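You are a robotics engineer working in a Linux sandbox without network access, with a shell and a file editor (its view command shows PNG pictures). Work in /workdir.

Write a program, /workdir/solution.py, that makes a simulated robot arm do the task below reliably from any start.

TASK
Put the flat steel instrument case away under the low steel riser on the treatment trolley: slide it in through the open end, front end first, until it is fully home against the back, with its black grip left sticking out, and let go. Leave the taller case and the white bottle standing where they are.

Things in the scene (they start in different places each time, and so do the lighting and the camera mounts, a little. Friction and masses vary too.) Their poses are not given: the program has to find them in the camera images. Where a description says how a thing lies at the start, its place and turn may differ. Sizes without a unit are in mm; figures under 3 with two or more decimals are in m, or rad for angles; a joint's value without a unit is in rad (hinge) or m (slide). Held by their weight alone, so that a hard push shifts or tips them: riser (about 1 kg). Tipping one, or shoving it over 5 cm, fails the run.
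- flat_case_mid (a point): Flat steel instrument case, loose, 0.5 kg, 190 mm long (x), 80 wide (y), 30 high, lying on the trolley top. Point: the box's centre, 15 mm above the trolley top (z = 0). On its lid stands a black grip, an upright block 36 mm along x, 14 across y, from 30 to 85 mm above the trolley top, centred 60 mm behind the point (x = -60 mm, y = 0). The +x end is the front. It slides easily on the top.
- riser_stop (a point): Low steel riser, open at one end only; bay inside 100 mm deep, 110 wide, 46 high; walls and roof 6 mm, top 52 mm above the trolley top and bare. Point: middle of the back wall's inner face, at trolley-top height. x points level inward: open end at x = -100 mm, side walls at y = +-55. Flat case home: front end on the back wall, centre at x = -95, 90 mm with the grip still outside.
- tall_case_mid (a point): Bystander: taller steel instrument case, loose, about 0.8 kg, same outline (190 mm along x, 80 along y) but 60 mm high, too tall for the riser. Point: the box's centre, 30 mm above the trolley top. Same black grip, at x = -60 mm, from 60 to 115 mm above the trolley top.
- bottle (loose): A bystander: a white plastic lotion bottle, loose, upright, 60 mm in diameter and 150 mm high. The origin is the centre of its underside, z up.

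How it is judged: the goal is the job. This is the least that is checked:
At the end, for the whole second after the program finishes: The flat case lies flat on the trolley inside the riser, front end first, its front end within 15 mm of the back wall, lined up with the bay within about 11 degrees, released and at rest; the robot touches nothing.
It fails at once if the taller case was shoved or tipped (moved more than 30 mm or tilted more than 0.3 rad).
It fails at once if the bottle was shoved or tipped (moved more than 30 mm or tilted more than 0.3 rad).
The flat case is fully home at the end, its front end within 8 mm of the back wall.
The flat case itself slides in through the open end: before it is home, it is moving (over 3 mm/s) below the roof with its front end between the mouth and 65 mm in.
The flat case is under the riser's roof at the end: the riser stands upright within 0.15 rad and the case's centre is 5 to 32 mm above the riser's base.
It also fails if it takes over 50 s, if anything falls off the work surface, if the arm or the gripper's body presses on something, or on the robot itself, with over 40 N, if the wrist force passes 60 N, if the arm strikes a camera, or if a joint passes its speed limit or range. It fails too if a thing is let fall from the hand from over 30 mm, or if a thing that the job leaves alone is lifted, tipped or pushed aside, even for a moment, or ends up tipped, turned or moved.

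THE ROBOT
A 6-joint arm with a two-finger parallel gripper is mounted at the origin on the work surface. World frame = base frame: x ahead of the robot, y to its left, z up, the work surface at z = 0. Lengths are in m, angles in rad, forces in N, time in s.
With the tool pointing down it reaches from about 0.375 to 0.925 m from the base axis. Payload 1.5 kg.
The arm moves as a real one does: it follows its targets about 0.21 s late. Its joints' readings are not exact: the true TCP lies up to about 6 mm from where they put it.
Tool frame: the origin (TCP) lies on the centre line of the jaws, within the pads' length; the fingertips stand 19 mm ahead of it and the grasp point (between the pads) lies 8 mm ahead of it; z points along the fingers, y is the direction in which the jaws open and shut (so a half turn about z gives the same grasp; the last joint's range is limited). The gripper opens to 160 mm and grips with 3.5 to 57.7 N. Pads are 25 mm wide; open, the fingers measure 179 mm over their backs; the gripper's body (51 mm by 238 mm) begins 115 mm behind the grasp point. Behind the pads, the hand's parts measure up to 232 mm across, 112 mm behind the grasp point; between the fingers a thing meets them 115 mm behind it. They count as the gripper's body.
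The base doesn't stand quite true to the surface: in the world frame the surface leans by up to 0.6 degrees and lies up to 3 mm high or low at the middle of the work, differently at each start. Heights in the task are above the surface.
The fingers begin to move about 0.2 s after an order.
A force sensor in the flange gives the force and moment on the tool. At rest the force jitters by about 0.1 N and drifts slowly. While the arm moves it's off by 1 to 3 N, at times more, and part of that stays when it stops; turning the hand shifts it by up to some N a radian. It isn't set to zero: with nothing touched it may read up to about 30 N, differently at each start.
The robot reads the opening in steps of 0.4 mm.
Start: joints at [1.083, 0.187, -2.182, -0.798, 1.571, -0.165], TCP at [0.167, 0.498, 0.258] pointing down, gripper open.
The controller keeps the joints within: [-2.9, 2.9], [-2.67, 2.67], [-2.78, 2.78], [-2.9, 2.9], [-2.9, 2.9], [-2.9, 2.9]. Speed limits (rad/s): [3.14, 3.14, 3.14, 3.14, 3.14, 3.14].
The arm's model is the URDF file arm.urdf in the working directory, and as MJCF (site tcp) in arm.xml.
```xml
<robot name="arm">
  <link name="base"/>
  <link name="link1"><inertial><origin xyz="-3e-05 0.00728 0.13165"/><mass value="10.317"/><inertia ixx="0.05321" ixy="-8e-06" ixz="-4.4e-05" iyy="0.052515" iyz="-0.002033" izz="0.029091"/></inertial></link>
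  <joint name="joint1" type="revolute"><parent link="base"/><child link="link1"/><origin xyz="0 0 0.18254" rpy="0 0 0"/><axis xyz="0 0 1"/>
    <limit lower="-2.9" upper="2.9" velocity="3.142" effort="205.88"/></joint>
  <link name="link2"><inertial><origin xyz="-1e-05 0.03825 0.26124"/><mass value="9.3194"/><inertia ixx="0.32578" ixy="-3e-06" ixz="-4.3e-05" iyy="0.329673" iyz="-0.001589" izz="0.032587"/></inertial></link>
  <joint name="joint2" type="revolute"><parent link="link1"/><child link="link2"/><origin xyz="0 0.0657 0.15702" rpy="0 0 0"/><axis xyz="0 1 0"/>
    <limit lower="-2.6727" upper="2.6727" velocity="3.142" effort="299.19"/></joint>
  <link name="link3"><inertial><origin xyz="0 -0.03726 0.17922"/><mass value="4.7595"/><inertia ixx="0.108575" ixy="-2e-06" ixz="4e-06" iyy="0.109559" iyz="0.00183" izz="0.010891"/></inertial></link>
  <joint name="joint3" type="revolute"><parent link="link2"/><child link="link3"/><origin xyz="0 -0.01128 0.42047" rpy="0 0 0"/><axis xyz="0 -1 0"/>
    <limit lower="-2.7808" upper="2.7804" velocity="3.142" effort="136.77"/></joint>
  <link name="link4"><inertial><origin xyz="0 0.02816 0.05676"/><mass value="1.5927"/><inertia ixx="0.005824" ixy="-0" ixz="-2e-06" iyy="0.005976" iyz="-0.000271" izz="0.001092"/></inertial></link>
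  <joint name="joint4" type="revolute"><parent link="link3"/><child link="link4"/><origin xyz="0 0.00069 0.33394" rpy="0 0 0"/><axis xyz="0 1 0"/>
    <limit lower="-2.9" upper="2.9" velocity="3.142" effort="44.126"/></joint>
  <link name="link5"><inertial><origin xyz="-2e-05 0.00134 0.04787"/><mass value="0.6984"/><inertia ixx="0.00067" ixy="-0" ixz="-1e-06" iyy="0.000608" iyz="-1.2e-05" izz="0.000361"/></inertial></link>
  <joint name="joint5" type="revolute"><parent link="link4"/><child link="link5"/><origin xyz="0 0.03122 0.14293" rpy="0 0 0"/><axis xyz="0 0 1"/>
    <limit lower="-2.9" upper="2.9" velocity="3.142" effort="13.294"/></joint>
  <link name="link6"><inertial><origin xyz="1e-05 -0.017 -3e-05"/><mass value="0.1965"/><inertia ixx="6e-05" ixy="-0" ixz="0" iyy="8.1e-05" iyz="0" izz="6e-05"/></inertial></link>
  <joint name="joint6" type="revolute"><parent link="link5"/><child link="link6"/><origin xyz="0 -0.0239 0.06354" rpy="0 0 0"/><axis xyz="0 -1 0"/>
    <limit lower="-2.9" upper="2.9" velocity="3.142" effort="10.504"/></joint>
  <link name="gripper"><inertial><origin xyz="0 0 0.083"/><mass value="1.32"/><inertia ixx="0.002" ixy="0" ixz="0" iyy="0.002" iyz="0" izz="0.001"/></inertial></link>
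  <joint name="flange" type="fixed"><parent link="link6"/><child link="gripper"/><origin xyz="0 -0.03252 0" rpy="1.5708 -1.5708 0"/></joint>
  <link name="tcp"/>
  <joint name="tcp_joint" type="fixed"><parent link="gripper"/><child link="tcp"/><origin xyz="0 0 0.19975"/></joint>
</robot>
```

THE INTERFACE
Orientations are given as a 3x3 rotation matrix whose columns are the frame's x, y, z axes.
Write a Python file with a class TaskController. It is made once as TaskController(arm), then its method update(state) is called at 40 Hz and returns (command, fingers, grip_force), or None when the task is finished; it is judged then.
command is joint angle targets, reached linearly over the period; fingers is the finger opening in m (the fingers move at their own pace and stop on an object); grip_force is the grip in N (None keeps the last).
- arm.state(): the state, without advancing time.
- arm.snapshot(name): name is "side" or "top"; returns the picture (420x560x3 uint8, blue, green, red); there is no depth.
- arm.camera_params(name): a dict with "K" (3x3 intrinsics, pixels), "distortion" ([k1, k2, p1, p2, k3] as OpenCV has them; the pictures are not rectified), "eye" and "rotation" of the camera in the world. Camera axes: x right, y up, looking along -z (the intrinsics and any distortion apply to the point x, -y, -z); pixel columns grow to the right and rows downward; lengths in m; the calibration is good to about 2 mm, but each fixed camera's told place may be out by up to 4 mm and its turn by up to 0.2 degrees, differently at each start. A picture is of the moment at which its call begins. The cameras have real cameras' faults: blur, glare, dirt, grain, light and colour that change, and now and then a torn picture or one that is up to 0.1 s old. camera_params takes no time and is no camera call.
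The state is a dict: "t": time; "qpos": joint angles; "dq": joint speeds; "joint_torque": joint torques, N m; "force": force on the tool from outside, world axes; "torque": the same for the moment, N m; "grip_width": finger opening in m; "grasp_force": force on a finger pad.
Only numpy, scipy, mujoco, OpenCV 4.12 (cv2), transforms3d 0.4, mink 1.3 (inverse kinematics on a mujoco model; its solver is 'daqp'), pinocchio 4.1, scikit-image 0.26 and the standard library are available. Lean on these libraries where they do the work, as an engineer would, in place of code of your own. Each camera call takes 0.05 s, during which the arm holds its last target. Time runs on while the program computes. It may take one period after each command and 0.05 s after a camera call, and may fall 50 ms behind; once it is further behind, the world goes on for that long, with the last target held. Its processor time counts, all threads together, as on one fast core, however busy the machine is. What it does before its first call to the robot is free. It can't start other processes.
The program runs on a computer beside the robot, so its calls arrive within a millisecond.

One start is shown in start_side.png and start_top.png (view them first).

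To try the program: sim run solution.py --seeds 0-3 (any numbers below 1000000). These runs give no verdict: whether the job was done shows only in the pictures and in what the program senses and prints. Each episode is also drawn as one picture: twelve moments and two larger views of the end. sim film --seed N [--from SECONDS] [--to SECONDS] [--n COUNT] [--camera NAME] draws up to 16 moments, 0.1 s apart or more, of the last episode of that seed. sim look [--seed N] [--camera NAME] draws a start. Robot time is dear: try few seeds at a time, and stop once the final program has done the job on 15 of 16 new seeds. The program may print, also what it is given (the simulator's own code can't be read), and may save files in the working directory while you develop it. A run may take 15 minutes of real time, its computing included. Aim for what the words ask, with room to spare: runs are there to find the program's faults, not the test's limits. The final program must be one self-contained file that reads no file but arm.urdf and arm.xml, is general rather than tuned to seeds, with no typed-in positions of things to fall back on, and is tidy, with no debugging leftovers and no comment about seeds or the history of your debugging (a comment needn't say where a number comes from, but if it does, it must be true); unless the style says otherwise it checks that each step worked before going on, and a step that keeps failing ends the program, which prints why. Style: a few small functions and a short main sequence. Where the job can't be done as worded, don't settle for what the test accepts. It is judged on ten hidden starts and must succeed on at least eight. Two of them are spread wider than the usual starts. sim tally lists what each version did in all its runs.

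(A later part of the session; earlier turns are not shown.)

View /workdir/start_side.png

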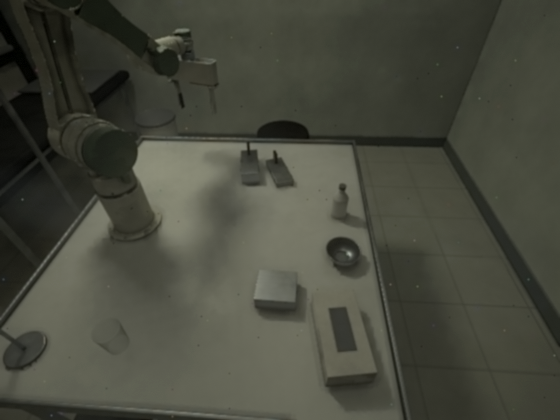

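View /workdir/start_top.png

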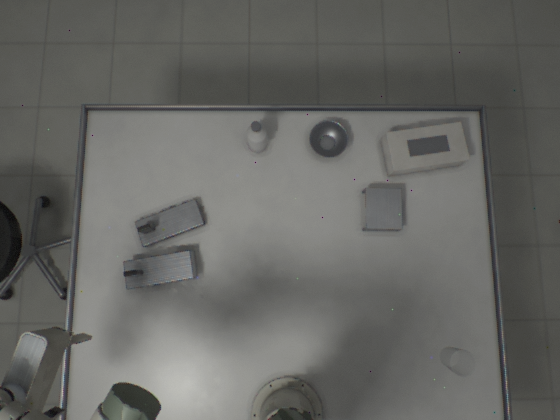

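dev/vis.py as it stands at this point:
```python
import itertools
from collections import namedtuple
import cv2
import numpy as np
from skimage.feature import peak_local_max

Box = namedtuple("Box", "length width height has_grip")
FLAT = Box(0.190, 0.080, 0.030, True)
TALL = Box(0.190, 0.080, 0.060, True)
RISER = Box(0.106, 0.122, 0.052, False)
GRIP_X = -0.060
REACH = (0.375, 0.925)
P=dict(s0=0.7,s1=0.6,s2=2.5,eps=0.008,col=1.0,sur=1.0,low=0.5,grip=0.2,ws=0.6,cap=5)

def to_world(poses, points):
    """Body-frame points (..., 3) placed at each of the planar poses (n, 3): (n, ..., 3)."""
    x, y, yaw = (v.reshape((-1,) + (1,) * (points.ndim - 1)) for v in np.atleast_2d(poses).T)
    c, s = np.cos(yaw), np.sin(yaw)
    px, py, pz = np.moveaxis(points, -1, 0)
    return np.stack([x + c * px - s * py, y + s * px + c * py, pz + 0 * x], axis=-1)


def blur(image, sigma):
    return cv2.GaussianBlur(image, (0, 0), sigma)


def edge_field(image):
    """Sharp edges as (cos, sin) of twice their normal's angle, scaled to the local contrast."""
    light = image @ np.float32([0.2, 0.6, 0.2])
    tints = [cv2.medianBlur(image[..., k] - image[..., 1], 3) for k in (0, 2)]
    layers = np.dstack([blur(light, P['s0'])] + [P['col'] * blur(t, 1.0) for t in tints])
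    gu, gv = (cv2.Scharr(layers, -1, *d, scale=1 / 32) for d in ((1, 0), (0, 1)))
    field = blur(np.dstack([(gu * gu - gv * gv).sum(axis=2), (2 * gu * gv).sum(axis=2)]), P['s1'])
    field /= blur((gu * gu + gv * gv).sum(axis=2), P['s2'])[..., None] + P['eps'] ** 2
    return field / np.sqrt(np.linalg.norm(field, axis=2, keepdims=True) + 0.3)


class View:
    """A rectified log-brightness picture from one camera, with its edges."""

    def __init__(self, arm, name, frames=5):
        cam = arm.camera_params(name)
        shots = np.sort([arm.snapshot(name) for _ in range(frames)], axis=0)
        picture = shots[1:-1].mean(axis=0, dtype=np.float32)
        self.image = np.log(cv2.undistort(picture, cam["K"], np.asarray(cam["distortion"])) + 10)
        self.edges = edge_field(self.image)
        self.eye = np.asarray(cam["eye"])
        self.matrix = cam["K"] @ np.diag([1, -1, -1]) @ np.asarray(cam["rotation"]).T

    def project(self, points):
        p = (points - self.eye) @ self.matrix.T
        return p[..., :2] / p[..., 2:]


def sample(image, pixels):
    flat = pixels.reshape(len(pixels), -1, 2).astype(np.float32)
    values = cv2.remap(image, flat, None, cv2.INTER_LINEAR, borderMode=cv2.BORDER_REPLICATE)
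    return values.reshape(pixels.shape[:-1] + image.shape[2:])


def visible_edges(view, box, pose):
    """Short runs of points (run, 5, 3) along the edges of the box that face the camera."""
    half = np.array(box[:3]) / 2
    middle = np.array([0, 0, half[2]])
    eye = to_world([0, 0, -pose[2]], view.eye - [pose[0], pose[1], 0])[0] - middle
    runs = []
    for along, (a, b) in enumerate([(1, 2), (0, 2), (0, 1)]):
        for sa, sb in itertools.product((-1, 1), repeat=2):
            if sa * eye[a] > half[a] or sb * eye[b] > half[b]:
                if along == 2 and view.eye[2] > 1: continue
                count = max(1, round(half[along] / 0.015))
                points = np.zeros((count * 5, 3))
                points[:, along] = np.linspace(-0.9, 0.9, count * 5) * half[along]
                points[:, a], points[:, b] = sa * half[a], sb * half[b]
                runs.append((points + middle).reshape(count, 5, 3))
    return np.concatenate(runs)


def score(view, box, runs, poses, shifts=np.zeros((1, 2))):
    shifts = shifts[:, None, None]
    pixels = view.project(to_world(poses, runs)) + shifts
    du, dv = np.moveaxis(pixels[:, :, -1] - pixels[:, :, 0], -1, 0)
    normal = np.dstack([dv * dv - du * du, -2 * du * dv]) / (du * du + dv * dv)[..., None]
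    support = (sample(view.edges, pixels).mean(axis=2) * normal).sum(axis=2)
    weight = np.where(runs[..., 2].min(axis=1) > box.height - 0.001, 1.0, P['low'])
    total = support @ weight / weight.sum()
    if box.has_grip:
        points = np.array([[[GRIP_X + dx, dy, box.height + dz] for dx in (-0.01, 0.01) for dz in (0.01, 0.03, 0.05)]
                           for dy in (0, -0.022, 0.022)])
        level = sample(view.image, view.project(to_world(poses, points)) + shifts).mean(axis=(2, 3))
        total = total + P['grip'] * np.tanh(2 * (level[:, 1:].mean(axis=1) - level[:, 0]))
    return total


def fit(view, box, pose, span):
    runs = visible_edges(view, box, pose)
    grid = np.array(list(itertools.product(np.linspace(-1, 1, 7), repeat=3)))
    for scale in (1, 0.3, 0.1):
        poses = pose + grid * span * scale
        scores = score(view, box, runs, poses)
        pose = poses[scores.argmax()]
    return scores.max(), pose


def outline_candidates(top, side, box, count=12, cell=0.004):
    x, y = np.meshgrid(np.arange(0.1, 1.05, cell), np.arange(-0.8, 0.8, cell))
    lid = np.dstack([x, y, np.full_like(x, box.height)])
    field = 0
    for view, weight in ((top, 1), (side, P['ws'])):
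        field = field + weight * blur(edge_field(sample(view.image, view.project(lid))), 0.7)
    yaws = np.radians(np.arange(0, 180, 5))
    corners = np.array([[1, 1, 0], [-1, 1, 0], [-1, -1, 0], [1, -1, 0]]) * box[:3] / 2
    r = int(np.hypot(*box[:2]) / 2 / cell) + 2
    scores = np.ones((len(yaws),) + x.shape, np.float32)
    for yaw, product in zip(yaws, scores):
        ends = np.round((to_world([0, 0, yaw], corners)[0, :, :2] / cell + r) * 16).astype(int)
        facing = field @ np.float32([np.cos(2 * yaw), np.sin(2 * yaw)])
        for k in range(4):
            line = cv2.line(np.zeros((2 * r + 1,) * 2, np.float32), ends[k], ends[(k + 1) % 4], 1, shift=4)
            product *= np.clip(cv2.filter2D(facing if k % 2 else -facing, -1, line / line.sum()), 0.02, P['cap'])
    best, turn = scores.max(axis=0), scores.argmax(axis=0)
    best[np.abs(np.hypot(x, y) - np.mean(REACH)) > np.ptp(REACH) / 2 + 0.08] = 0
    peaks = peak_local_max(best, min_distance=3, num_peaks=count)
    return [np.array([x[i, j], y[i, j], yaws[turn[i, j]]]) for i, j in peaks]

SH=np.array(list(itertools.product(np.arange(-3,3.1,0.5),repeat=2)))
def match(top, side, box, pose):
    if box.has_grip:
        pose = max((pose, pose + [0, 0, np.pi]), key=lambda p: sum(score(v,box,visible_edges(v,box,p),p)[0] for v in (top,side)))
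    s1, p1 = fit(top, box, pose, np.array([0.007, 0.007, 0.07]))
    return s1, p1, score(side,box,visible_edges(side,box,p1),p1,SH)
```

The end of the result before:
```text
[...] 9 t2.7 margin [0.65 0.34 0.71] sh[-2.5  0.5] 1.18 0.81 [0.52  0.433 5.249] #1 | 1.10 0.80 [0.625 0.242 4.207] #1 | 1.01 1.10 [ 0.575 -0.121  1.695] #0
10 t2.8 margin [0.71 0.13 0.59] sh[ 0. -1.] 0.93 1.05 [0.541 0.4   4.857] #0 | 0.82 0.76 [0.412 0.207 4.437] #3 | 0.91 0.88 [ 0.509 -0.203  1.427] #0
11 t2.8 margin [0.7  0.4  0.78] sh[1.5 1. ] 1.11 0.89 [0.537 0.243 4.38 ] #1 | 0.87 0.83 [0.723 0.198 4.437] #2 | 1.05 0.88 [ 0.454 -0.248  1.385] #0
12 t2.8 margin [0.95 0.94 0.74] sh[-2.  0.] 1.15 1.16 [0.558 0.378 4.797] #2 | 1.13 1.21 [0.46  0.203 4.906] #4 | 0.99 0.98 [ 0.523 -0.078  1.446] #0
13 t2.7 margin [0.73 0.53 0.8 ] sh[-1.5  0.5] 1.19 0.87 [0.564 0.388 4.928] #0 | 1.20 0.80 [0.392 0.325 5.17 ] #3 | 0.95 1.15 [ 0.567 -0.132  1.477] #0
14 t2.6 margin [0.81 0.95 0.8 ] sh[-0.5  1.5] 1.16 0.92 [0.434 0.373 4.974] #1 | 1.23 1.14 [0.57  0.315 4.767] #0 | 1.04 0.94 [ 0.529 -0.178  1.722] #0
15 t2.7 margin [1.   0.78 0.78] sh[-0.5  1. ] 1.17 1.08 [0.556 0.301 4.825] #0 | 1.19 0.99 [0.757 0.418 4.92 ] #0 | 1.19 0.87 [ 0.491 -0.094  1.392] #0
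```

```bash
cd /workdir; sed -i 's/for dy in (0, -0.022, 0.022)/for dy in (0, -P["gw"], P["gw"])/; s/level\[:, 1:\].mean(axis=1)/level[:, 1:].min(axis=1)/; s/cap=5)/cap=5,gw=0.016,gk=2)/; s/np.tanh(2 \*/np.tanh(P["gk"] */' dev/vis.py
for a in "grip=0.3" "grip=0.4 gk=3" "grip=0.4 gk=3 s1=0.9" "grip=0.4 gk=3 col=2" "grip=0.4 gk=3 eps=0.015"; do echo $a; OMP_NUM_THREADS=1 python dev/t1.py $a > dev/out.txt; cut -d'[' -f2 dev/out.txt | cut -d']' -f1 | tr '\n' '|'; echo; done; cat dev/out.txt
python - <<'E'
import re,numpy as np,sys,cv2
sys.path.insert(0,'dev'); from vis import *
for l in open('dev/out.txt'):
    f,t,r=[np.array(x.split(),float) for x in re.findall(r'\[([^\]]*)\]',l)[2:]]
    r[2]+=np.pi
    d=to_world(t,np.array([[x,y,0] for x in np.linspace(-.095,.095,20) for y in (-.04,0,.04)]))[0]-[r[0],r[1],0]
    d=to_world([0,0,-r[2]],d)[0]
    dx=np.maximum(0,(-.053-.215)-d[:,0]); dy=np.maximum(0,abs(d[:,1])-.04)
    print(l.split()[0],'lane clearance',np.hypot(dx,dy).min().round(3))
E
```

```text
grip=0.3
0.39 0.39 0.83|0.72 0.32 0.53|0.94 0.95 0.48|0.63 0.63 0.91|1.09 0.95 0.81|0.59 0.51 0.43|0.9  0.88 0.83|0.95 0.87 0.66|1.07 0.73 0.75|0.86 0.64 0.71|0.78 0.35 0.58|0.89 0.57 0.75|1.19 1.23 0.74|0.79 0.79 0.79|0.92 1.11 0.8 |1.03 0.95 0.86|
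grip=0.4 gk=3
0.37 0.37 0.83|0.89 0.57 0.54|1.16 1.15 0.49|0.6  0.6  0.91|1.13 1.13 0.82|0.6  0.54 0.43|1.16 1.13 0.83|0.98 0.98 0.67|1.37 1.03 0.75|1.16 0.9  0.71|0.96 0.62 0.56|1.2  0.85 0.75|1.21 1.21 0.74|0.76 0.76 0.8 |1.13 1.33 0.8 |1.06 1.06 0.89|
grip=0.4 gk=3 s1=0.9
0.36 0.36 0.78|0.92 0.62 0.49|0.84 0.98 0.73|0.54 0.54 0.9 |0.98 0.98 0.67|0.52 0.49 0.4 |1.16 1.06 0.79|0.97 0.97 0.69|1.38 0.99 0.67|1.12 0.81 0.71|0.9  0.68 0.53|1.11 0.82 0.7 |0.99 0.99 0.74|0.67 0.67 0.69|0.96 0.96 0.8 |1.   0.96 0.85|
grip=0.4 gk=3 col=2
0.36 0.36 0.81|0.84 0.53 0.52|1.16 1.13 0.41|0.62 0.62 0.89|1.1  1.1  0.77|0.58 0.52 0.44|1.21 1.11 0.86|0.96 0.96 0.67|1.37 1.05 0.8 |1.17 0.91 0.71|0.88 0.6  0.56|1.19 0.79 0.7 |1.21 1.21 0.71|0.71 0.71 0.82|1.11 1.29 0.86|1.02 1.02 0.85|
grip=0.4 gk=3 eps=0.015
0.36 0.36 0.85|0.92 0.61 0.5 |1.15 1.07 0.3 |0.6  0.6  0.96|1.13 1.13 0.8 |0.6  0.51 0.39|1.15 1.11 0.79|0.97 0.97 0.73|1.34 1.02 0.72|1.18 0.94 0.66|0.9  0.68 0.43|1.23 0.84 0.74|1.21 1.21 0.76|0.74 0.74 0.77|1.12 1.31 0.86|1.03 1.03 0.93|
0 t2.9 margin [0.36 0.36 0.85] sh[-1.  0.] 1.37 1.01 [0.529 0.372 4.949] #0 | 1.30 1.00 [0.305 0.424 5.123] #5 | 0.99 0.86 [ 0.417 -0.316  1.382] #0
1 t3.0 margin [0.92 0.61 0.5 ] sh[1.  2.5] 1.04 1.14 [0.668 0.175 4.536] #0 | 0.99 1.05 [0.473 0.269 4.496] #4 | 0.80 0.94 [ 0.621 -0.067  1.752] #0
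2 t2.9 margin [1.15 1.07 0.3 ] sh[-1.   0.5] 1.37 1.01 [0.606 0.335 4.367] #4 | 1.37 1.15 [0.419 0.273 4.8  ] #3 | 0.78 0.56 [ 0.446 -0.224  1.415] #0
3 t2.9 margin [0.6  0.6  0.96] sh[0. 2.] 1.21 1.30 [0.5   0.345 4.717] #0 | 1.15 1.21 [0.38  0.304 4.807] #0 | 1.12 0.92 [ 0.416 -0.135  1.596] #0
4 t2.9 margin [1.13 1.13 0.8 ] sh[ 0.5 -0.5] 1.31 1.22 [0.529 0.273 4.604] #0 | 1.12 1.31 [0.314 0.344 5.036] #0 | 1.08 0.86 [ 0.608 -0.108  1.396] #0
5 t2.9 margin [0.6  0.51 0.39] sh[0.  1.5] 1.37 0.89 [0.444 0.206 4.641] #0 | 1.40 0.99 [0.575 0.354 4.88 ] #0 | 1.05 0.46 [ 0.44  -0.15   1.484] #0
6 t3.0 margin [1.15 1.11 0.79] sh[ 1. -1.] 1.19 1.16 [0.45  0.345 4.739] #0 | 1.06 1.29 [0.585 0.26  4.708] #2 | 0.99 0.95 [ 0.544 -0.317  1.516] #0
7 t2.9 margin [0.97 0.97 0.73] sh[-0.5  0. ] 1.30 1.19 [0.51  0.157 4.759] #0 | 1.39 1.22 [0.394 0.282 4.765] #0 | 0.95 0.95 [ 0.457 -0.27   1.46 ] #0
8 t3.0 margin [1.34 1.02 0.72] sh[0.  1.5] 1.37 1.16 [0.424 0.286 4.701] #2 | 1.21 1.02 [0.604 0.242 4.345] #7 | 1.00 0.86 [ 0.406 -0.217  1.672] #0
9 t2.9 margin [1.18 0.94 0.66] sh[-2.5  0.5] 1.36 0.97 [0.52  0.433 5.251] #1 | 1.26 0.98 [0.625 0.242 4.198] #0 | 0.96 1.03 [ 0.575 -0.121  1.695] #0
10 t2.9 margin [0.9  0.68 0.43] sh[-0.5 -1. ] 1.05 1.22 [0.548 0.402 4.917] #0 | 0.97 0.91 [0.412 0.207 4.434] #3 | 0.84 0.75 [ 0.509 -0.203  1.427] #0
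11 t2.9 margin [1.23 0.84 0.74] sh[1.5 1. ] 1.21 1.08 [0.538 0.243 4.37 ] #1 | 0.98 0.99 [0.724 0.197 4.43 ] #2 | 1.01 0.83 [ 0.454 -0.248  1.385] #0
12 t2.9 margin [1.21 1.21 0.76] sh[-2.  0.] 1.31 1.36 [0.558 0.378 4.8  ] #2 | 1.29 1.41 [0.46  0.203 4.906] #4 | 0.93 0.96 [ 0.523 -0.078  1.446] #0
13 t3.0 margin [0.74 0.74 0.77] sh[-1.5  0.5] 1.39 1.06 [0.564 0.388 4.928] #0 | 1.39 0.98 [0.392 0.325 5.17 ] #3 | 0.87 1.14 [ 0.567 -0.132  1.477] #0
14 t2.8 margin [1.12 1.31 0.86] sh[-0.5  1.5] 1.18 1.14 [0.434 0.373 4.986] #1 | 1.30 1.29 [0.569 0.316 4.781] #0 | 0.97 0.91 [ 0.529 -0.178  1.727] #0
15 t2.9 margin [1.03 1.03 0.93] sh[-0.5  1. ] 1.28 1.26 [0.556 0.301 4.828] #0 | 1.26 1.14 [0.756 0.418 4.931] #0 | 1.15 0.85 [ 0.491 -0.094  1.392] #0
0 lane clearance 0.386
1 lane clearance 0.036
2 lane clearance 0.133
3 lane clearance 0.076
4 lane clearance 0.255
5 lane clearance 0.148
6 lane clearance 0.213
7 lane clearance 0.189
8 lane clearance 0.161
9 lane clearance 0.01
10 lane clearance 0.091
11 lane clearance 0.159
12 lane clearance 0.0
13 lane clearance 0.145
14 lane clearance 0.126
15 lane clearance 0.222
```

```bash
cd /workdir; cat > solution.py <<'E'
"""Slide the flat instrument case home under the riser.

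The cases and the riser are found by fitting box outlines to both cameras' pictures. The flat
case is lifted by its grip, set down before the mouth, lined up by sight and slid in until the
wrist feels the back wall. Planar poses are (x, y, yaw); hand poses are (x, y, yaw, z).
"""
import itertools
import os
from collections import deque, namedtuple

import cv2
import mink
import mujoco
import numpy as np
from scipy.ndimage import gaussian_filter1d
from skimage.feature import peak_local_max
from skimage.graph import MCP

Box = namedtuple("Box", "length width height has_grip")
FLAT = Box(0.190, 0.080, 0.030, True)
TALL = Box(0.190, 0.080, 0.060, True)
RISER = Box(0.106, 0.122, 0.052, False)
BOTTLE = Box(0.060, 0.060, 0.150, False)
WALL = 0.006
BAY_DEPTH = 0.100
GRIP_X, GRIP_WIDTH = -0.060, 0.014
REACH = (0.375, 0.925)

PERIOD = 0.025
GRASP_Z = 0.070                            # TCP height when holding the case on the trolley
CARRY_Z = GRASP_Z + BOTTLE.height + 0.035  # the case passes over everything
OPEN, FIRM, LIGHT = 0.060, 50.0, 12.0
ATTEMPTS = 3


class Failed(Exception):
    """A step did not work; the message says why."""


# ---------------------------------------------------------------- geometry

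def place(poses, points):
    """Body-frame points (..., 3) placed at each of the planar poses (n, 3): (n, ..., 3)."""
    x, y, yaw = (v.reshape((-1,) + (1,) * (points.ndim - 1)) for v in np.atleast_2d(poses).T)
    c, s = np.cos(yaw), np.sin(yaw)
    px, py, pz = np.moveaxis(points, -1, 0)
    return np.stack([x + c * px - s * py, y + s * px + c * py, pz + 0 * x], axis=-1)


def compose(a, b):
    """The planar pose(s) b, given in frame(s) a, in the frame that a is given in."""
    (x, y, yaw), (dx, dy, turn) = np.moveaxis(a, -1, 0), np.moveaxis(b, -1, 0)
    c, s = np.cos(yaw), np.sin(yaw)
    return np.stack([x + c * dx - s * dy, y + s * dx + c * dy, yaw + turn], axis=-1)


def wrap(angle):
    return (angle + np.pi) % (2 * np.pi) - np.pi


def relative(a, b):
    """The planar pose(s) b as seen from frame(s) a."""
    local = compose(a * [0, 0, -1], (b - a) * [1, 1, 0])
    local[..., 2] = wrap(b[..., 2] - a[..., 2])
    return local


def gap(a, size_a, b, size_b):
    """Clearance between two rectangles along their best separating axis."""
    gaps = []
    for local, own, other in ((relative(a, b), size_a, size_b), (relative(b, a), size_b, size_a)):
        c, s = np.abs(np.cos(local[..., 2])), np.abs(np.sin(local[..., 2]))
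        gaps.append(np.abs(local[..., 0]) - (own[0] + c * other[0] + s * other[1]) / 2)
        gaps.append(np.abs(local[..., 1]) - (own[1] + s * other[0] + c * other[1]) / 2)
    return np.max(gaps, axis=0)


# ---------------------------------------------------------------- vision

def blur(image, sigma):
    return cv2.GaussianBlur(image, (0, 0), sigma)


def sample(image, pixels):
    rows = pixels.reshape(len(pixels), -1, 2).astype(np.float32)
    values = cv2.remap(image, rows, None, cv2.INTER_LINEAR, borderMode=cv2.BORDER_REPLICATE)
    return values.reshape(pixels.shape[:-1] + image.shape[2:])


def edge_field(image):
    """Edges as (cos, sin) of twice their normal's angle, scaled by the local contrast."""
    light = blur(image @ np.float32([0.2, 0.6, 0.2]), 0.7)
    tints = [blur(cv2.medianBlur(image[..., k] - image[..., 1], 3), 1.0) for k in (0, 2)]
    layers = np.dstack([light] + tints)
    gu, gv = (cv2.Scharr(layers, -1, *order, scale=1 / 32) for order in ((1, 0), (0, 1)))
    field = blur(np.dstack([(gu * gu - gv * gv).sum(axis=2), (2 * gu * gv).sum(axis=2)]), 0.6)
    field /= blur((gu * gu + gv * gv).sum(axis=2), 2.5)[..., None] + 0.008 ** 2
    return field / np.sqrt(np.linalg.norm(field, axis=2, keepdims=True) + 0.3)


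class View:
    """One camera's picture: several frames merged, rectified and in log brightness."""

    def __init__(self, arm, name, shift=(0, 0)):
        camera = arm.camera_params(name)
        frames = np.sort([arm.snapshot(name) for _ in range(5)], axis=0)
        picture = frames[1:-1].mean(axis=0, dtype=np.float32)
        self.image = np.log(cv2.undistort(picture, camera["K"], camera["distortion"]) + 10)
        self.edges = edge_field(self.image)
        self.eye = camera["eye"]
        self.matrix = camera["K"] @ np.diag([1, -1, -1]) @ camera["rotation"].T
        self.shift = shift  # pixels, making up for calibration error

    def project(self, points):
        p = (points - self.eye) @ self.matrix.T
        return p[..., :2] / p[..., 2:] + self.shift

    def support(self, pixels):
        """How well the picture's edges follow runs of pixels (pose, run, point, 2)."""
        du, dv = np.moveaxis(pixels[:, :, -1] - pixels[:, :, 0], -1, 0)
        normal = np.dstack([dv * dv - du * du, -2 * du * dv]) / (du * du + dv * dv)[..., None]
        return (sample(self.edges, pixels).mean(axis=2) * normal).sum(axis=2)

    def darkness(self, pixels):
        """How much darker the first patch is than all the others (pose, patch, point, 2)."""
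        level = sample(self.image, pixels).mean(axis=(2, 3))
        return np.tanh(3 * (level[:, 1:].min(axis=1) - level[:, 0]))


def visible_edges(view, box, pose, up_to=np.inf):
    """Short runs of points along the box's edges that face the camera, where x < up_to."""
    half = np.array(box[:3]) / 2
    middle = half * [0, 0, 1]
    eye = place([0, 0, -pose[2]], view.eye - pose * [1, 1, 0])[0] - middle
    runs = []
    for along, (a, b) in enumerate([(1, 2), (0, 2)]):
        for sa, sb in itertools.product((-1, 1), repeat=2):
            if sa * eye[a] > half[a] or sb * eye[b] > half[b]:
                points = np.zeros((5 * round(half[along] / 0.015), 3))
                points[:, along] = np.linspace(-0.9, 0.9, len(points)) * half[along]
                points[:, a], points[:, b] = sa * half[a], sb * half[b]
                runs.extend((points + middle).reshape(-1, 5, 3))
    return np.array([run for run in runs if run[:, 0].max() < up_to])


def score(view, box, poses, shifts=((0, 0),), up_to=np.inf):
    """Evidence for the box at each pose, or at each pixel shift: about 1 where it truly is."""
    shifts = np.array(shifts)[:, None, None]
    runs = visible_edges(view, box, np.atleast_2d(poses).mean(axis=0), up_to)
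    weights = np.where(runs[:, 0, 2] > box.height / 2, 1.0, 0.5)
    total = view.support(view.project(place(poses, runs)) + shifts) @ weights / weights.sum()
    if box.has_grip:
        patches = np.array([[[GRIP_X + dx, dy, box.height + dz]
                             for dx in (-0.01, 0.01) for dz in (0.01, 0.03, 0.05)]
                            for dy in (0, -0.016, 0.016)])
        total += 0.4 * view.darkness(view.project(place(poses, patches)) + shifts)
    return total


def fit(views, box, pose, span=(0.007, 0.007, 0.07), up_to=np.inf):
    """The best pose near the given one, by coarse-to-fine search, and its mean score."""
    grid = np.array(list(itertools.product(np.linspace(-1, 1, 7), repeat=3))) * span
    for scale in (1, 0.3, 0.1):
        poses = pose + grid * scale
        scores = np.mean([score(view, box, poses, up_to=up_to) for view in views], axis=0)
        pose = poses[scores.argmax()]
    return pose, scores.max()


def workspace(cell):
    """A ground grid ahead of the robot, and which of its points are about within reach."""
    x, y = np.meshgrid(np.arange(0.1, 1.05, cell), np.arange(-0.8, 0.8, cell))
    return x, y, np.abs(np.hypot(x, y) - np.mean(REACH)) < np.ptp(REACH) / 2 + 0.08


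def lid_candidates(top, side, box, cell=0.004):
    """Rough poses at which all four edges of the box's lid show."""
    x, y, reachable = workspace(cell)
    plane = np.dstack([x, y, np.full_like(x, box.height)])
    field = sum(weight * blur(edge_field(sample(view.image, view.project(plane))), 0.7)
                for view, weight in ((top, 1.0), (side, 0.6)))
    corners = np.array([[1, 1, 0], [-1, 1, 0], [-1, -1, 0], [1, -1, 0]]) * box[:3] / 2
    radius = int(np.hypot(*box[:2]) / 2 / cell) + 2
    yaws = np.radians(np.arange(0, 180, 5))
    scores = np.ones((len(yaws),) + x.shape, np.float32)
    for yaw, product in zip(yaws, scores):
        ends = np.round((place([0, 0, yaw], corners)[0, :, :2] / cell + radius) * 16).astype(int)
        facing = field @ np.float32([np.cos(2 * yaw), np.sin(2 * yaw)])
        for k, sign in enumerate((-1, 1, -1, 1)):
            line = np.zeros((2 * radius + 1,) * 2, np.float32)
            cv2.line(line, ends[k], ends[(k + 1) % 4], 1, shift=4)
            product *= np.maximum(cv2.filter2D(facing, -1, sign * line / line.sum()), 0.02)
    for i, j in peak_local_max(scores.max(axis=0) * reachable, min_distance=3, num_peaks=20):
        both_ways = [np.array([x[i, j], y[i, j], yaws[scores[:, i, j].argmax()] + turn])
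                     for turn in (0, np.pi)]
        yield max(both_ways, key=lambda pose: score(top, box, pose) + score(side, box, pose))


def find_boxes(top, side):
    """The flat case, tall case and riser that together explain both pictures best.

    Also sets the side view's pixel shift so that it agrees with the top view.
    """
    boxes = (FLAT, TALL, RISER)
    shifts = np.array(list(itertools.product(np.arange(-3.6, 3.7, 0.3), repeat=2)))
    options = []
    for box in boxes:
        fits = [fit([top], box, pose) for pose in lid_candidates(top, side, box)]
        rated = [(pose, seen + score(side, box, pose, shifts)) for pose, seen in fits]
        options.append(sorted(rated, key=lambda option: -option[1].max())[:10])
    scenes = [scene for scene in itertools.product(*options)
              if all(np.hypot(*(a[0] - b[0])[:2]) > 0.075
                     for a, b in itertools.combinations(scene, 2))]
    if not scenes:
        raise Failed("cannot see two cases and a riser")
    scene = max(scenes, key=lambda scene: sum(rating for _, rating in scene).max())
    side.shift = shifts[sum(rating for _, rating in scene).argmax()]
    return [fit([top, side], box, pose, (0.002, 0.002, 0.03)) for box, (pose, _) in zip(boxes, scene)]


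def find_bottle(top, side):
    """The bottle's pose, from its dark cap in both views and its upright flanks from the side."""
    x, y, reachable = workspace(0.005)
    reachable &= x > 0.2
    poses = np.stack([x, y, np.arctan2(y - side.eye[1], x - side.eye[0])], axis=-1)[reachable]
    flanks = np.array([[[0, sign * BOTTLE.width / 2, z] for z in np.linspace(0.015, 0.085, 5)]
                       for sign in (-1, 1)])
    cap = np.array([[[dx, dy, BOTTLE.height - 0.008]]
                    for dx, dy in ((0, 0), (0, 0.024), (0, -0.024), (-0.03, 0))])
    ratings = []
    for chunk in np.array_split(poses, 8):
        caps = [view.darkness(view.project(place(chunk, cap))) for view in (top, side)]
        upright = side.support(side.project(place(chunk, flanks))).mean(axis=1)
        ratings.extend(2 * np.min(caps, axis=0) + upright)
    return poses[np.argmax(ratings)]


def survey(arm):
    """Poses of the flat case, tall case, riser and bottle, and the side view's pixel shift."""
    for _ in range(ATTEMPTS):
        top, side = View(arm, "top"), View(arm, "side")
        (flat, tall, riser), scores = zip(*find_boxes(top, side))
        if min(scores) > 0.55:
            if relative(riser, flat)[0] > 0:  # the mouth is taken to be the end nearer the case
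                riser = riser + [0, 0, np.pi]
            return flat, tall, riser, find_bottle(top, side), side.shift
    raise Failed("cannot make out both cases and the riser")


# ---------------------------------------------------------------- planning

def back_wall(riser):
    return compose(riser, [RISER.length / 2 - WALL, 0, 0])


def plan_entry(riser, tall, bottle):
    """Case poses from just outside the mouth to nearly home, slanting past bystanders if need be."""
    stop = back_wall(riser)
    fronts = np.stack(np.meshgrid(np.arange(-BAY_DEPTH - 0.022, -0.011, 0.005),
                                  np.linspace(-0.03, 0.03, 31), np.linspace(-0.6, 0.6, 61),
                                  indexing="ij"), axis=-1)
    cases = compose(stop, compose(fronts, [-FLAT.length / 2, 0, 0]))
    obstacles = [(compose(riser, [0, sign * (RISER.width - WALL) / 2, 0]), (RISER.length, WALL), 0)
                 for sign in (-1, 1)] + [(tall, TALL, 0.004), (bottle, BOTTLE, 0.008)]
    room = np.min([gap(cases, FLAT, pose, size) - margin for pose, size, margin in obstacles], axis=0)
    cost = np.exp(-room.clip(-0.02, 0.015) / 0.003) + 20 * fronts[..., 1] ** 2 + fronts[..., 2] ** 2
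    search = MCP(cost, offsets=[(1, i, j) for i in (-1, 0, 1) for j in range(-2, 3)])
    totals, _ = search.find_costs([(0, i, j) for i, j in np.ndindex(cost.shape[1:])])
    end = (len(cost) - 1,) + np.unravel_index(totals[-1].argmin(), cost.shape[1:])
    route = tuple(np.transpose(search.traceback(end)))
    print("room", room[route].min().round(4), fronts[route][0].round(3))  #DBG
    if room[route].min() < 0.002:
        raise Failed("a bystander blocks the way into the riser")
    return gaussian_filter1d(cases[route], 0.8, axis=0, mode="nearest")


# ---------------------------------------------------------------- motion

class Hand:
    """The downward-pointing gripper. Its motions are generators that yield one command a period."""

    def __init__(self, state):
        folder = os.path.dirname(os.path.abspath(__file__))
        self.ik = mink.Configuration(mujoco.MjModel.from_xml_path(os.path.join(folder, "arm.xml")))
        self.task = mink.FrameTask("tcp", "site", position_cost=1.0, orientation_cost=0.5)
        self.forces = deque(maxlen=4)
        self.sense(state)
        self.joints = np.array(state["qpos"])
        self.pose = self.measured()
        self.opening, self.grip = OPEN, FIRM

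    def sense(self, state):
        self.state = state
        self.forces.append(state["force"])

    @property
    def force(self):
        return np.mean(self.forces, axis=0)

    def measured(self):
        self.ik.update(self.state["qpos"])
        tcp = self.ik.get_transform_frame_to_world("tcp", "site").as_matrix()
        return np.array([tcp[0, 3], tcp[1, 3], np.arctan2(tcp[1, 0], tcp[0, 0]), tcp[2, 3]])

    def solve(self, pose, iterations=2):
        x, y, yaw, z = pose
        down = mink.SO3.from_z_radians(yaw) @ mink.SO3.from_x_radians(np.pi)
        self.task.set_target(mink.SE3.from_rotation_and_translation(down, np.array([x, y, z])))
        self.ik.update(self.joints)
        for _ in range(iterations):
            self.ik.integrate_inplace(mink.solve_ik(self.ik, [self.task], 1.0, "daqp", 1e-6), 1.0)
        if np.linalg.norm(self.task.compute_error(self.ik)) > 0.005:
            raise Failed(f"cannot reach ({x:.2f}, {y:.2f}, {z:.2f})")
        return self.ik.q

    def wait(self, seconds):
        for _ in range(round(seconds / PERIOD)):
            yield self.joints, self.opening, self.grip

    def fingers(self, opening, grip, seconds):
        self.opening, self.grip = opening, grip
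        yield from self.wait(seconds)

    def move(self, waypoints, speed, until=None):
        """Follow straight lines through hand poses. Halts and returns True once until() holds."""
        path = np.vstack([self.pose, waypoints])
        path[:, 2] = np.unwrap(path[:, 2])
        legs = np.linalg.norm(np.diff(path, axis=0) * [1, 1, 0.25, 1], axis=1)
        distance = np.concatenate([[0], np.cumsum(legs)])
        ramp = np.hanning(round((0.15 + 1.5 * speed) / PERIOD))
        pace = np.convolve(np.ones(int(distance[-1] / speed / PERIOD) + 1), ramp)
        for s in np.pad(np.cumsum(pace) / pace.sum() * distance[-1], (0, 12), "edge"):
            if until and until():
                self.pose = self.measured()
                self.joints = np.array(self.state["qpos"])
                yield from self.wait(0.3)
                return True
            self.pose = np.array([np.interp(s, distance, column) for column in path.T])
            self.joints = self.solve(self.pose)
            yield from self.wait(PERIOD)
        return False

    def at_height(self, z):
        return np.append(self.pose[:3], z)

    def resisted(self, direction, newtons):
        """A test for a new force that opposes motion in the given direction."""
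        start = self.force
        return lambda: (start - self.force) @ direction > newtons

    def holding(self):
        return abs(self.state["grip_width"] - GRIP_WIDTH) < 0.004


# ---------------------------------------------------------------- the job

DOWN = np.array([0, 0, -1])


def hand_poses(cases, z, turn):
    """Hand poses over the grip of a case at the given pose(s); turn is the hand's yaw on the case."""
    planar = compose(cases, [GRIP_X, 0, turn])
    return np.concatenate([planar, np.full_like(planar[..., :1], z)], axis=-1)


def grasp(hand, case, turn, force):
    """Come down over the grip and close on it. True if it is held."""
    yield from hand.move([hand_poses(case, CARRY_Z, turn)], 0.35)
    yield from hand.move([hand.at_height(GRASP_Z + 0.055)], 0.2)
    blocked = yield from hand.move([hand.at_height(GRASP_Z)], 0.05, hand.resisted(DOWN, 7))
    if not blocked:
        yield from hand.fingers(0, LIGHT, 1.0)
        yield from hand.fingers(0, force, 0.4)
    return not blocked and hand.holding()


def let_go(hand):
    yield from hand.fingers(OPEN, LIGHT, 0.8)
    if hand.state["grip_width"] < 2 * GRIP_WIDTH:
        raise Failed("the fingers did not open")
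    yield from hand.move([hand.at_height(CARRY_Z)], 0.25)


def set_down(hand, case, turn):
    """Carry the case over the scene and lower it until the trolley takes its weight."""
    yield from hand.move([hand.at_height(CARRY_Z)], 0.15)
    yield from hand.move([hand_poses(case, CARRY_Z, turn)], 0.25)
    if not hand.holding():
        raise Failed("lost the case while carrying it")
    yield from hand.move([hand.at_height(GRASP_Z + 0.08)], 0.2)
    if (yield from hand.move([hand.at_height(GRASP_Z + 0.015)], 0.05, hand.resisted(DOWN, 5))):
        raise Failed("something is in the way in front of the riser")
    if not (yield from hand.move([hand.at_height(GRASP_Z - 0.015)], 0.012, hand.resisted(DOWN, 4))):
        raise Failed("did not feel the case land")
    yield from hand.fingers(0, LIGHT, 0.4)


def sight_offset(arm, shift, expected):
    """Where the held case is, relative to where the arm's joints put it."""
    for _ in range(ATTEMPTS):
        views = [View(arm, "top"), View(arm, "side", shift)]
        seen, quality = fit(views, FLAT, expected, (0.012, 0.012, 0.06))
        print("sight", relative(expected, seen).round(4), round(quality, 2), [(relative(expected, p).round(4), round(q, 2)) for p, q in (fit([v], FLAT, expected, (0.012, 0.012, 0.06)) for v in views)])  #DBG
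        if quality > 0.4:
            return seen - expected
    raise Failed("cannot see the case in front of the riser")


def push_home(hand, direction, travel):
    """Creep on until the back wall resists."""
    goal = hand.pose + travel * direction[[0, 1, 2, 2]]
    yield from hand.move([goal], 0.010, hand.resisted(direction, 2.5))


def inspect(arm, shift, riser):
    """The stowed case's pose, and its front end's pose in the bay (x = 0 at the back wall)."""
    views = [View(arm, "top"), View(arm, "side", shift)]
    riser, riser_seen = fit(views, RISER, riser, (0.009, 0.009, 0.06))
    home = compose(back_wall(riser), [-FLAT.length / 2, 0, 0])
    case, case_seen = fit(views, FLAT, compose(home, [-0.005, 0, 0]), (0.014, 0.014, 0.1), up_to=-0.01)
    print("inspect", riser.round(4), round(riser_seen, 2), round(case_seen, 2), relative(home, case).round(4))  #DBG
    if min(riser_seen, case_seen) < 0.4:
        raise Failed("cannot see the case in the riser")
    return case, relative(back_wall(riser), compose(case, [FLAT.length / 2, 0, 0]))


def job(arm, hand):
    lookout = hand.pose.copy()
    yield from hand.wait(PERIOD)
    flat, tall, riser, bottle, shift = survey(arm)
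    print("found", np.round([flat, tall, riser, bottle], 4).tolist(), shift)  #DBG
    entry = plan_entry(riser, tall, bottle)
    inward = np.array([np.cos(riser[2]), np.sin(riser[2]), 0])
    turn = min((0, np.pi), key=lambda turn: abs(wrap(riser[2] + turn + np.pi / 2)))
    if not (yield from grasp(hand, flat, turn, FIRM)):
        raise Failed("could not grasp the grip")
    yield from set_down(hand, entry[0], turn)
    z = hand.pose[3] + 0.002
    offset = sight_offset(arm, shift, entry[0])
    path = hand_poses(entry - offset, z, turn)
    yield from hand.move(path[:1], 0.03)
    if (yield from hand.move(path, 0.035, hand.resisted(inward, 4))):
        print("bump")
    yield from push_home(hand, inward, 0.022)
    yield from let_go(hand)
    yield from hand.move([lookout], 0.4)
    inspect(arm, shift, riser)


class TaskController:
    def __init__(self, arm):
        self.hand = Hand(arm.state())
        self.steps = job(arm, self.hand)

    def update(self, state):
        self.hand.sense(state)
        try:
            return next(self.steps, None)
        except Failed as reason:
            print(f"Stopped: {reason}")
            return None
E
cat > dev/t4.py <<'E'
import sys,pickle,time,glob; sys.path.insert(0,'.')
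from solution import *
cv2.setNumThreads(1)
np.set_printoptions(precision=3,suppress=True)
class A:
    def __init__(s,d): s.d=d; s.i=0
    def camera_params(s,n): return s.d[n+'_p']
    def snapshot(s,n): s.i+=1; return s.d[n][s.i%5]
def one(f):
    a=A(pickle.load(open(f,'rb'))); t0=time.process_time()
    top,side=View(a,'top'),View(a,'side'); r=find_boxes(top,side); t1=time.process_time()
    flat,tall,riser=[p for p,_ in r]; b=find_bottle(top,side); t2=time.process_time()
    if relative(riser,flat)[0]>0: riser=riser+[0,0,np.pi]
    try: e=plan_entry(riser,tall,b)
    except Failed as x: e=[]; print(f,x)
    txt=f'{f} t{t1-t0:.1f} {t2-t1:.1f} {time.process_time()-t2:.1f} sh{side.shift} '+' | '.join(f'{q:.2f} {p}' for p,q in r)+f' b{b[:2]}'
    im=cv2.normalize(np.exp(top.image),None,0,255,cv2.NORM_MINMAX).astype('uint8')
    for bx,p,col in [(FLAT,q,(255,0,255)) for q in e[::7]]+list(zip((FLAT,TALL,RISER,BOTTLE),(flat,tall,riser,b),((0,255,0),(0,0,255),(255,255,0),(0,255,255)))):
        c=np.array([[1,1,2],[-1,1,2],[-1,-1,2],[1,-1,2]])*bx[:3]/2
        cv2.polylines(im,[np.round(top.project(place(p,c))[0]).astype(int)],True,col)
    return txt,im[90:370,60:480]
import multiprocessing as mp
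fs=sorted(glob.glob(sys.argv[1]),key=lambda f:(len(f),f))
out=mp.Pool(4).map(one,fs)
for t,_ in out: print(t)
ims=[o[1] for o in out]; ims+=[0*ims[0]]*(-len(ims)%4)
cv2.imwrite('dev/o0.png',np.vstack([np.hstack(ims[i:i+4]) for i in range(0,len(ims),4)]))
E
OMP_NUM_THREADS=1 python dev/t4.py 'dev/cap/s*.pkl'
```

View /workdir/dev/o0.png

```text
room 0.015 [-0.122  0.     0.   ]
room 0.015 [-0.122  0.     0.   ]
room 0.015 [-0.122  0.     0.   ]
room 0.015 [-0.122  0.     0.   ]
room 0.015 [-0.122  0.     0.   ]
room 0.015 [-0.122  0.     0.   ]
room 0.0145 [-0.122 -0.004  0.08 ]
room 0.015 [-0.122  0.     0.   ]
room 0.015 [-0.122  0.     0.   ]
room 0.015 [-0.122  0.     0.   ]
room 0.015 [-0.122  0.     0.   ]
room 0.0093 [-0.122  0.008 -0.18 ]
room 0.015 [-0.122  0.     0.   ]
room 0.015 [-0.122  0.     0.   ]
room 0.015 [-0.122  0.     0.   ]
room 0.015 [-0.122  0.     0.   ]
dev/cap/s0.pkl t3.8 0.1 0.1 sh[-1.2 -0. ] 1.23 [0.529 0.372 4.95 ] | 1.15 [0.308 0.426 5.143] | 1.03 [ 0.416 -0.317  4.515] b[0.79  0.035]
dev/cap/s1.pkl t3.8 0.1 0.1 sh[1.2 2.7] 1.17 [0.669 0.174 4.569] | 1.04 [0.472 0.27  4.5  ] | 0.98 [ 0.622 -0.067  4.883] b[0.78  0.005]
dev/cap/s2.pkl t3.9 0.1 0.1 sh[-0.9 -0. ] 1.22 [0.605 0.334 4.368] | 1.28 [0.419 0.271 4.795] | 0.85 [ 0.449 -0.223  1.417] b[0.795 0.06 ]
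dev/cap/s3.pkl t3.8 0.1 0.1 sh[0.3 1.8] 1.27 [0.499 0.344 4.707] | 1.22 [0.381 0.304 4.799] | 1.09 [ 0.417 -0.135  1.612] b[0.765 0.085]
dev/cap/s4.pkl t3.7 0.1 0.1 sh[ 0.3 -0.3] 1.31 [0.53  0.274 4.624] | 1.29 [0.314 0.344 5.052] | 1.03 [ 0.608 -0.108  4.541] b[0.76  0.105]
dev/cap/s5.pkl t3.8 0.1 0.1 sh[-0.6  1.2] 1.21 [0.443 0.206 4.638] | 1.22 [0.576 0.355 4.881] | 0.79 [ 0.44  -0.151  4.637] b[0.755 0.105]
dev/cap/s6.pkl t3.8 0.1 0.1 sh[ 1.2 -1.2] 1.25 [0.453 0.345 4.778] | 1.24 [0.584 0.26  4.722] | 1.07 [ 0.544 -0.316  1.523] b[0.78 0.09]
dev/cap/s7.pkl t3.8 0.1 0.1 sh[-0.9  0.3] 1.32 [0.51  0.157 4.747] | 1.34 [0.394 0.282 4.762] | 1.01 [ 0.457 -0.27   4.603] b[0.735 0.03 ]
dev/cap/s8.pkl t3.8 0.1 0.1 sh[-0.   1.5] 1.31 [0.424 0.285 4.695] | 1.18 [0.604 0.244 4.345] | 1.02 [ 0.405 -0.217  1.682] b[0.745 0.045]
dev/cap/s9.pkl t3.8 0.1 0.1 sh[-2.4  0.3] 1.21 [0.521 0.433 5.246] | 1.14 [0.625 0.242 4.198] | 1.09 [ 0.573 -0.122  1.685] b[0.755 0.125]
dev/cap/s10.pkl t3.7 0.1 0.1 sh[-0.  -0.9] 1.19 [0.542 0.401 4.863] | 0.98 [0.412 0.207 4.445] | 0.94 [ 0.51  -0.203  4.565] b[0.77 0.08]
dev/cap/s11.pkl t3.7 0.1 0.1 sh[1.2 0.9] 1.20 [0.537 0.242 4.37 ] | 1.03 [0.724 0.197 4.441] | 1.01 [ 0.455 -0.248  1.386] b[0.745 0.005]
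dev/cap/s12.pkl t3.8 0.1 0.1 sh[-2.1 -0.3] 1.37 [0.558 0.378 4.798] | 1.38 [0.46  0.203 4.907] | 1.01 [ 0.524 -0.078  4.594] b[0.725 0.045]
dev/cap/s13.pkl t3.7 0.1 0.1 sh[-1.5  0.3] 1.24 [0.565 0.388 4.931] | 1.20 [0.393 0.326 5.169] | 1.09 [ 0.566 -0.132  4.617] b[0.74 0.05]
dev/cap/s14.pkl t3.7 0.1 0.1 sh[-0.3  1.8] 1.20 [0.433 0.372 4.976] | 1.35 [0.569 0.315 4.767] | 1.03 [ 0.53  -0.178  4.864] b[ 0.67  -0.445]
dev/cap/s15.pkl t3.8 0.1 0.1 sh[-0.3  0.9] 1.30 [0.555 0.302 4.828] | 1.24 [0.757 0.419 4.922] | 1.08 [ 0.491 -0.094  1.395] b[ 0.675 -0.465]
```

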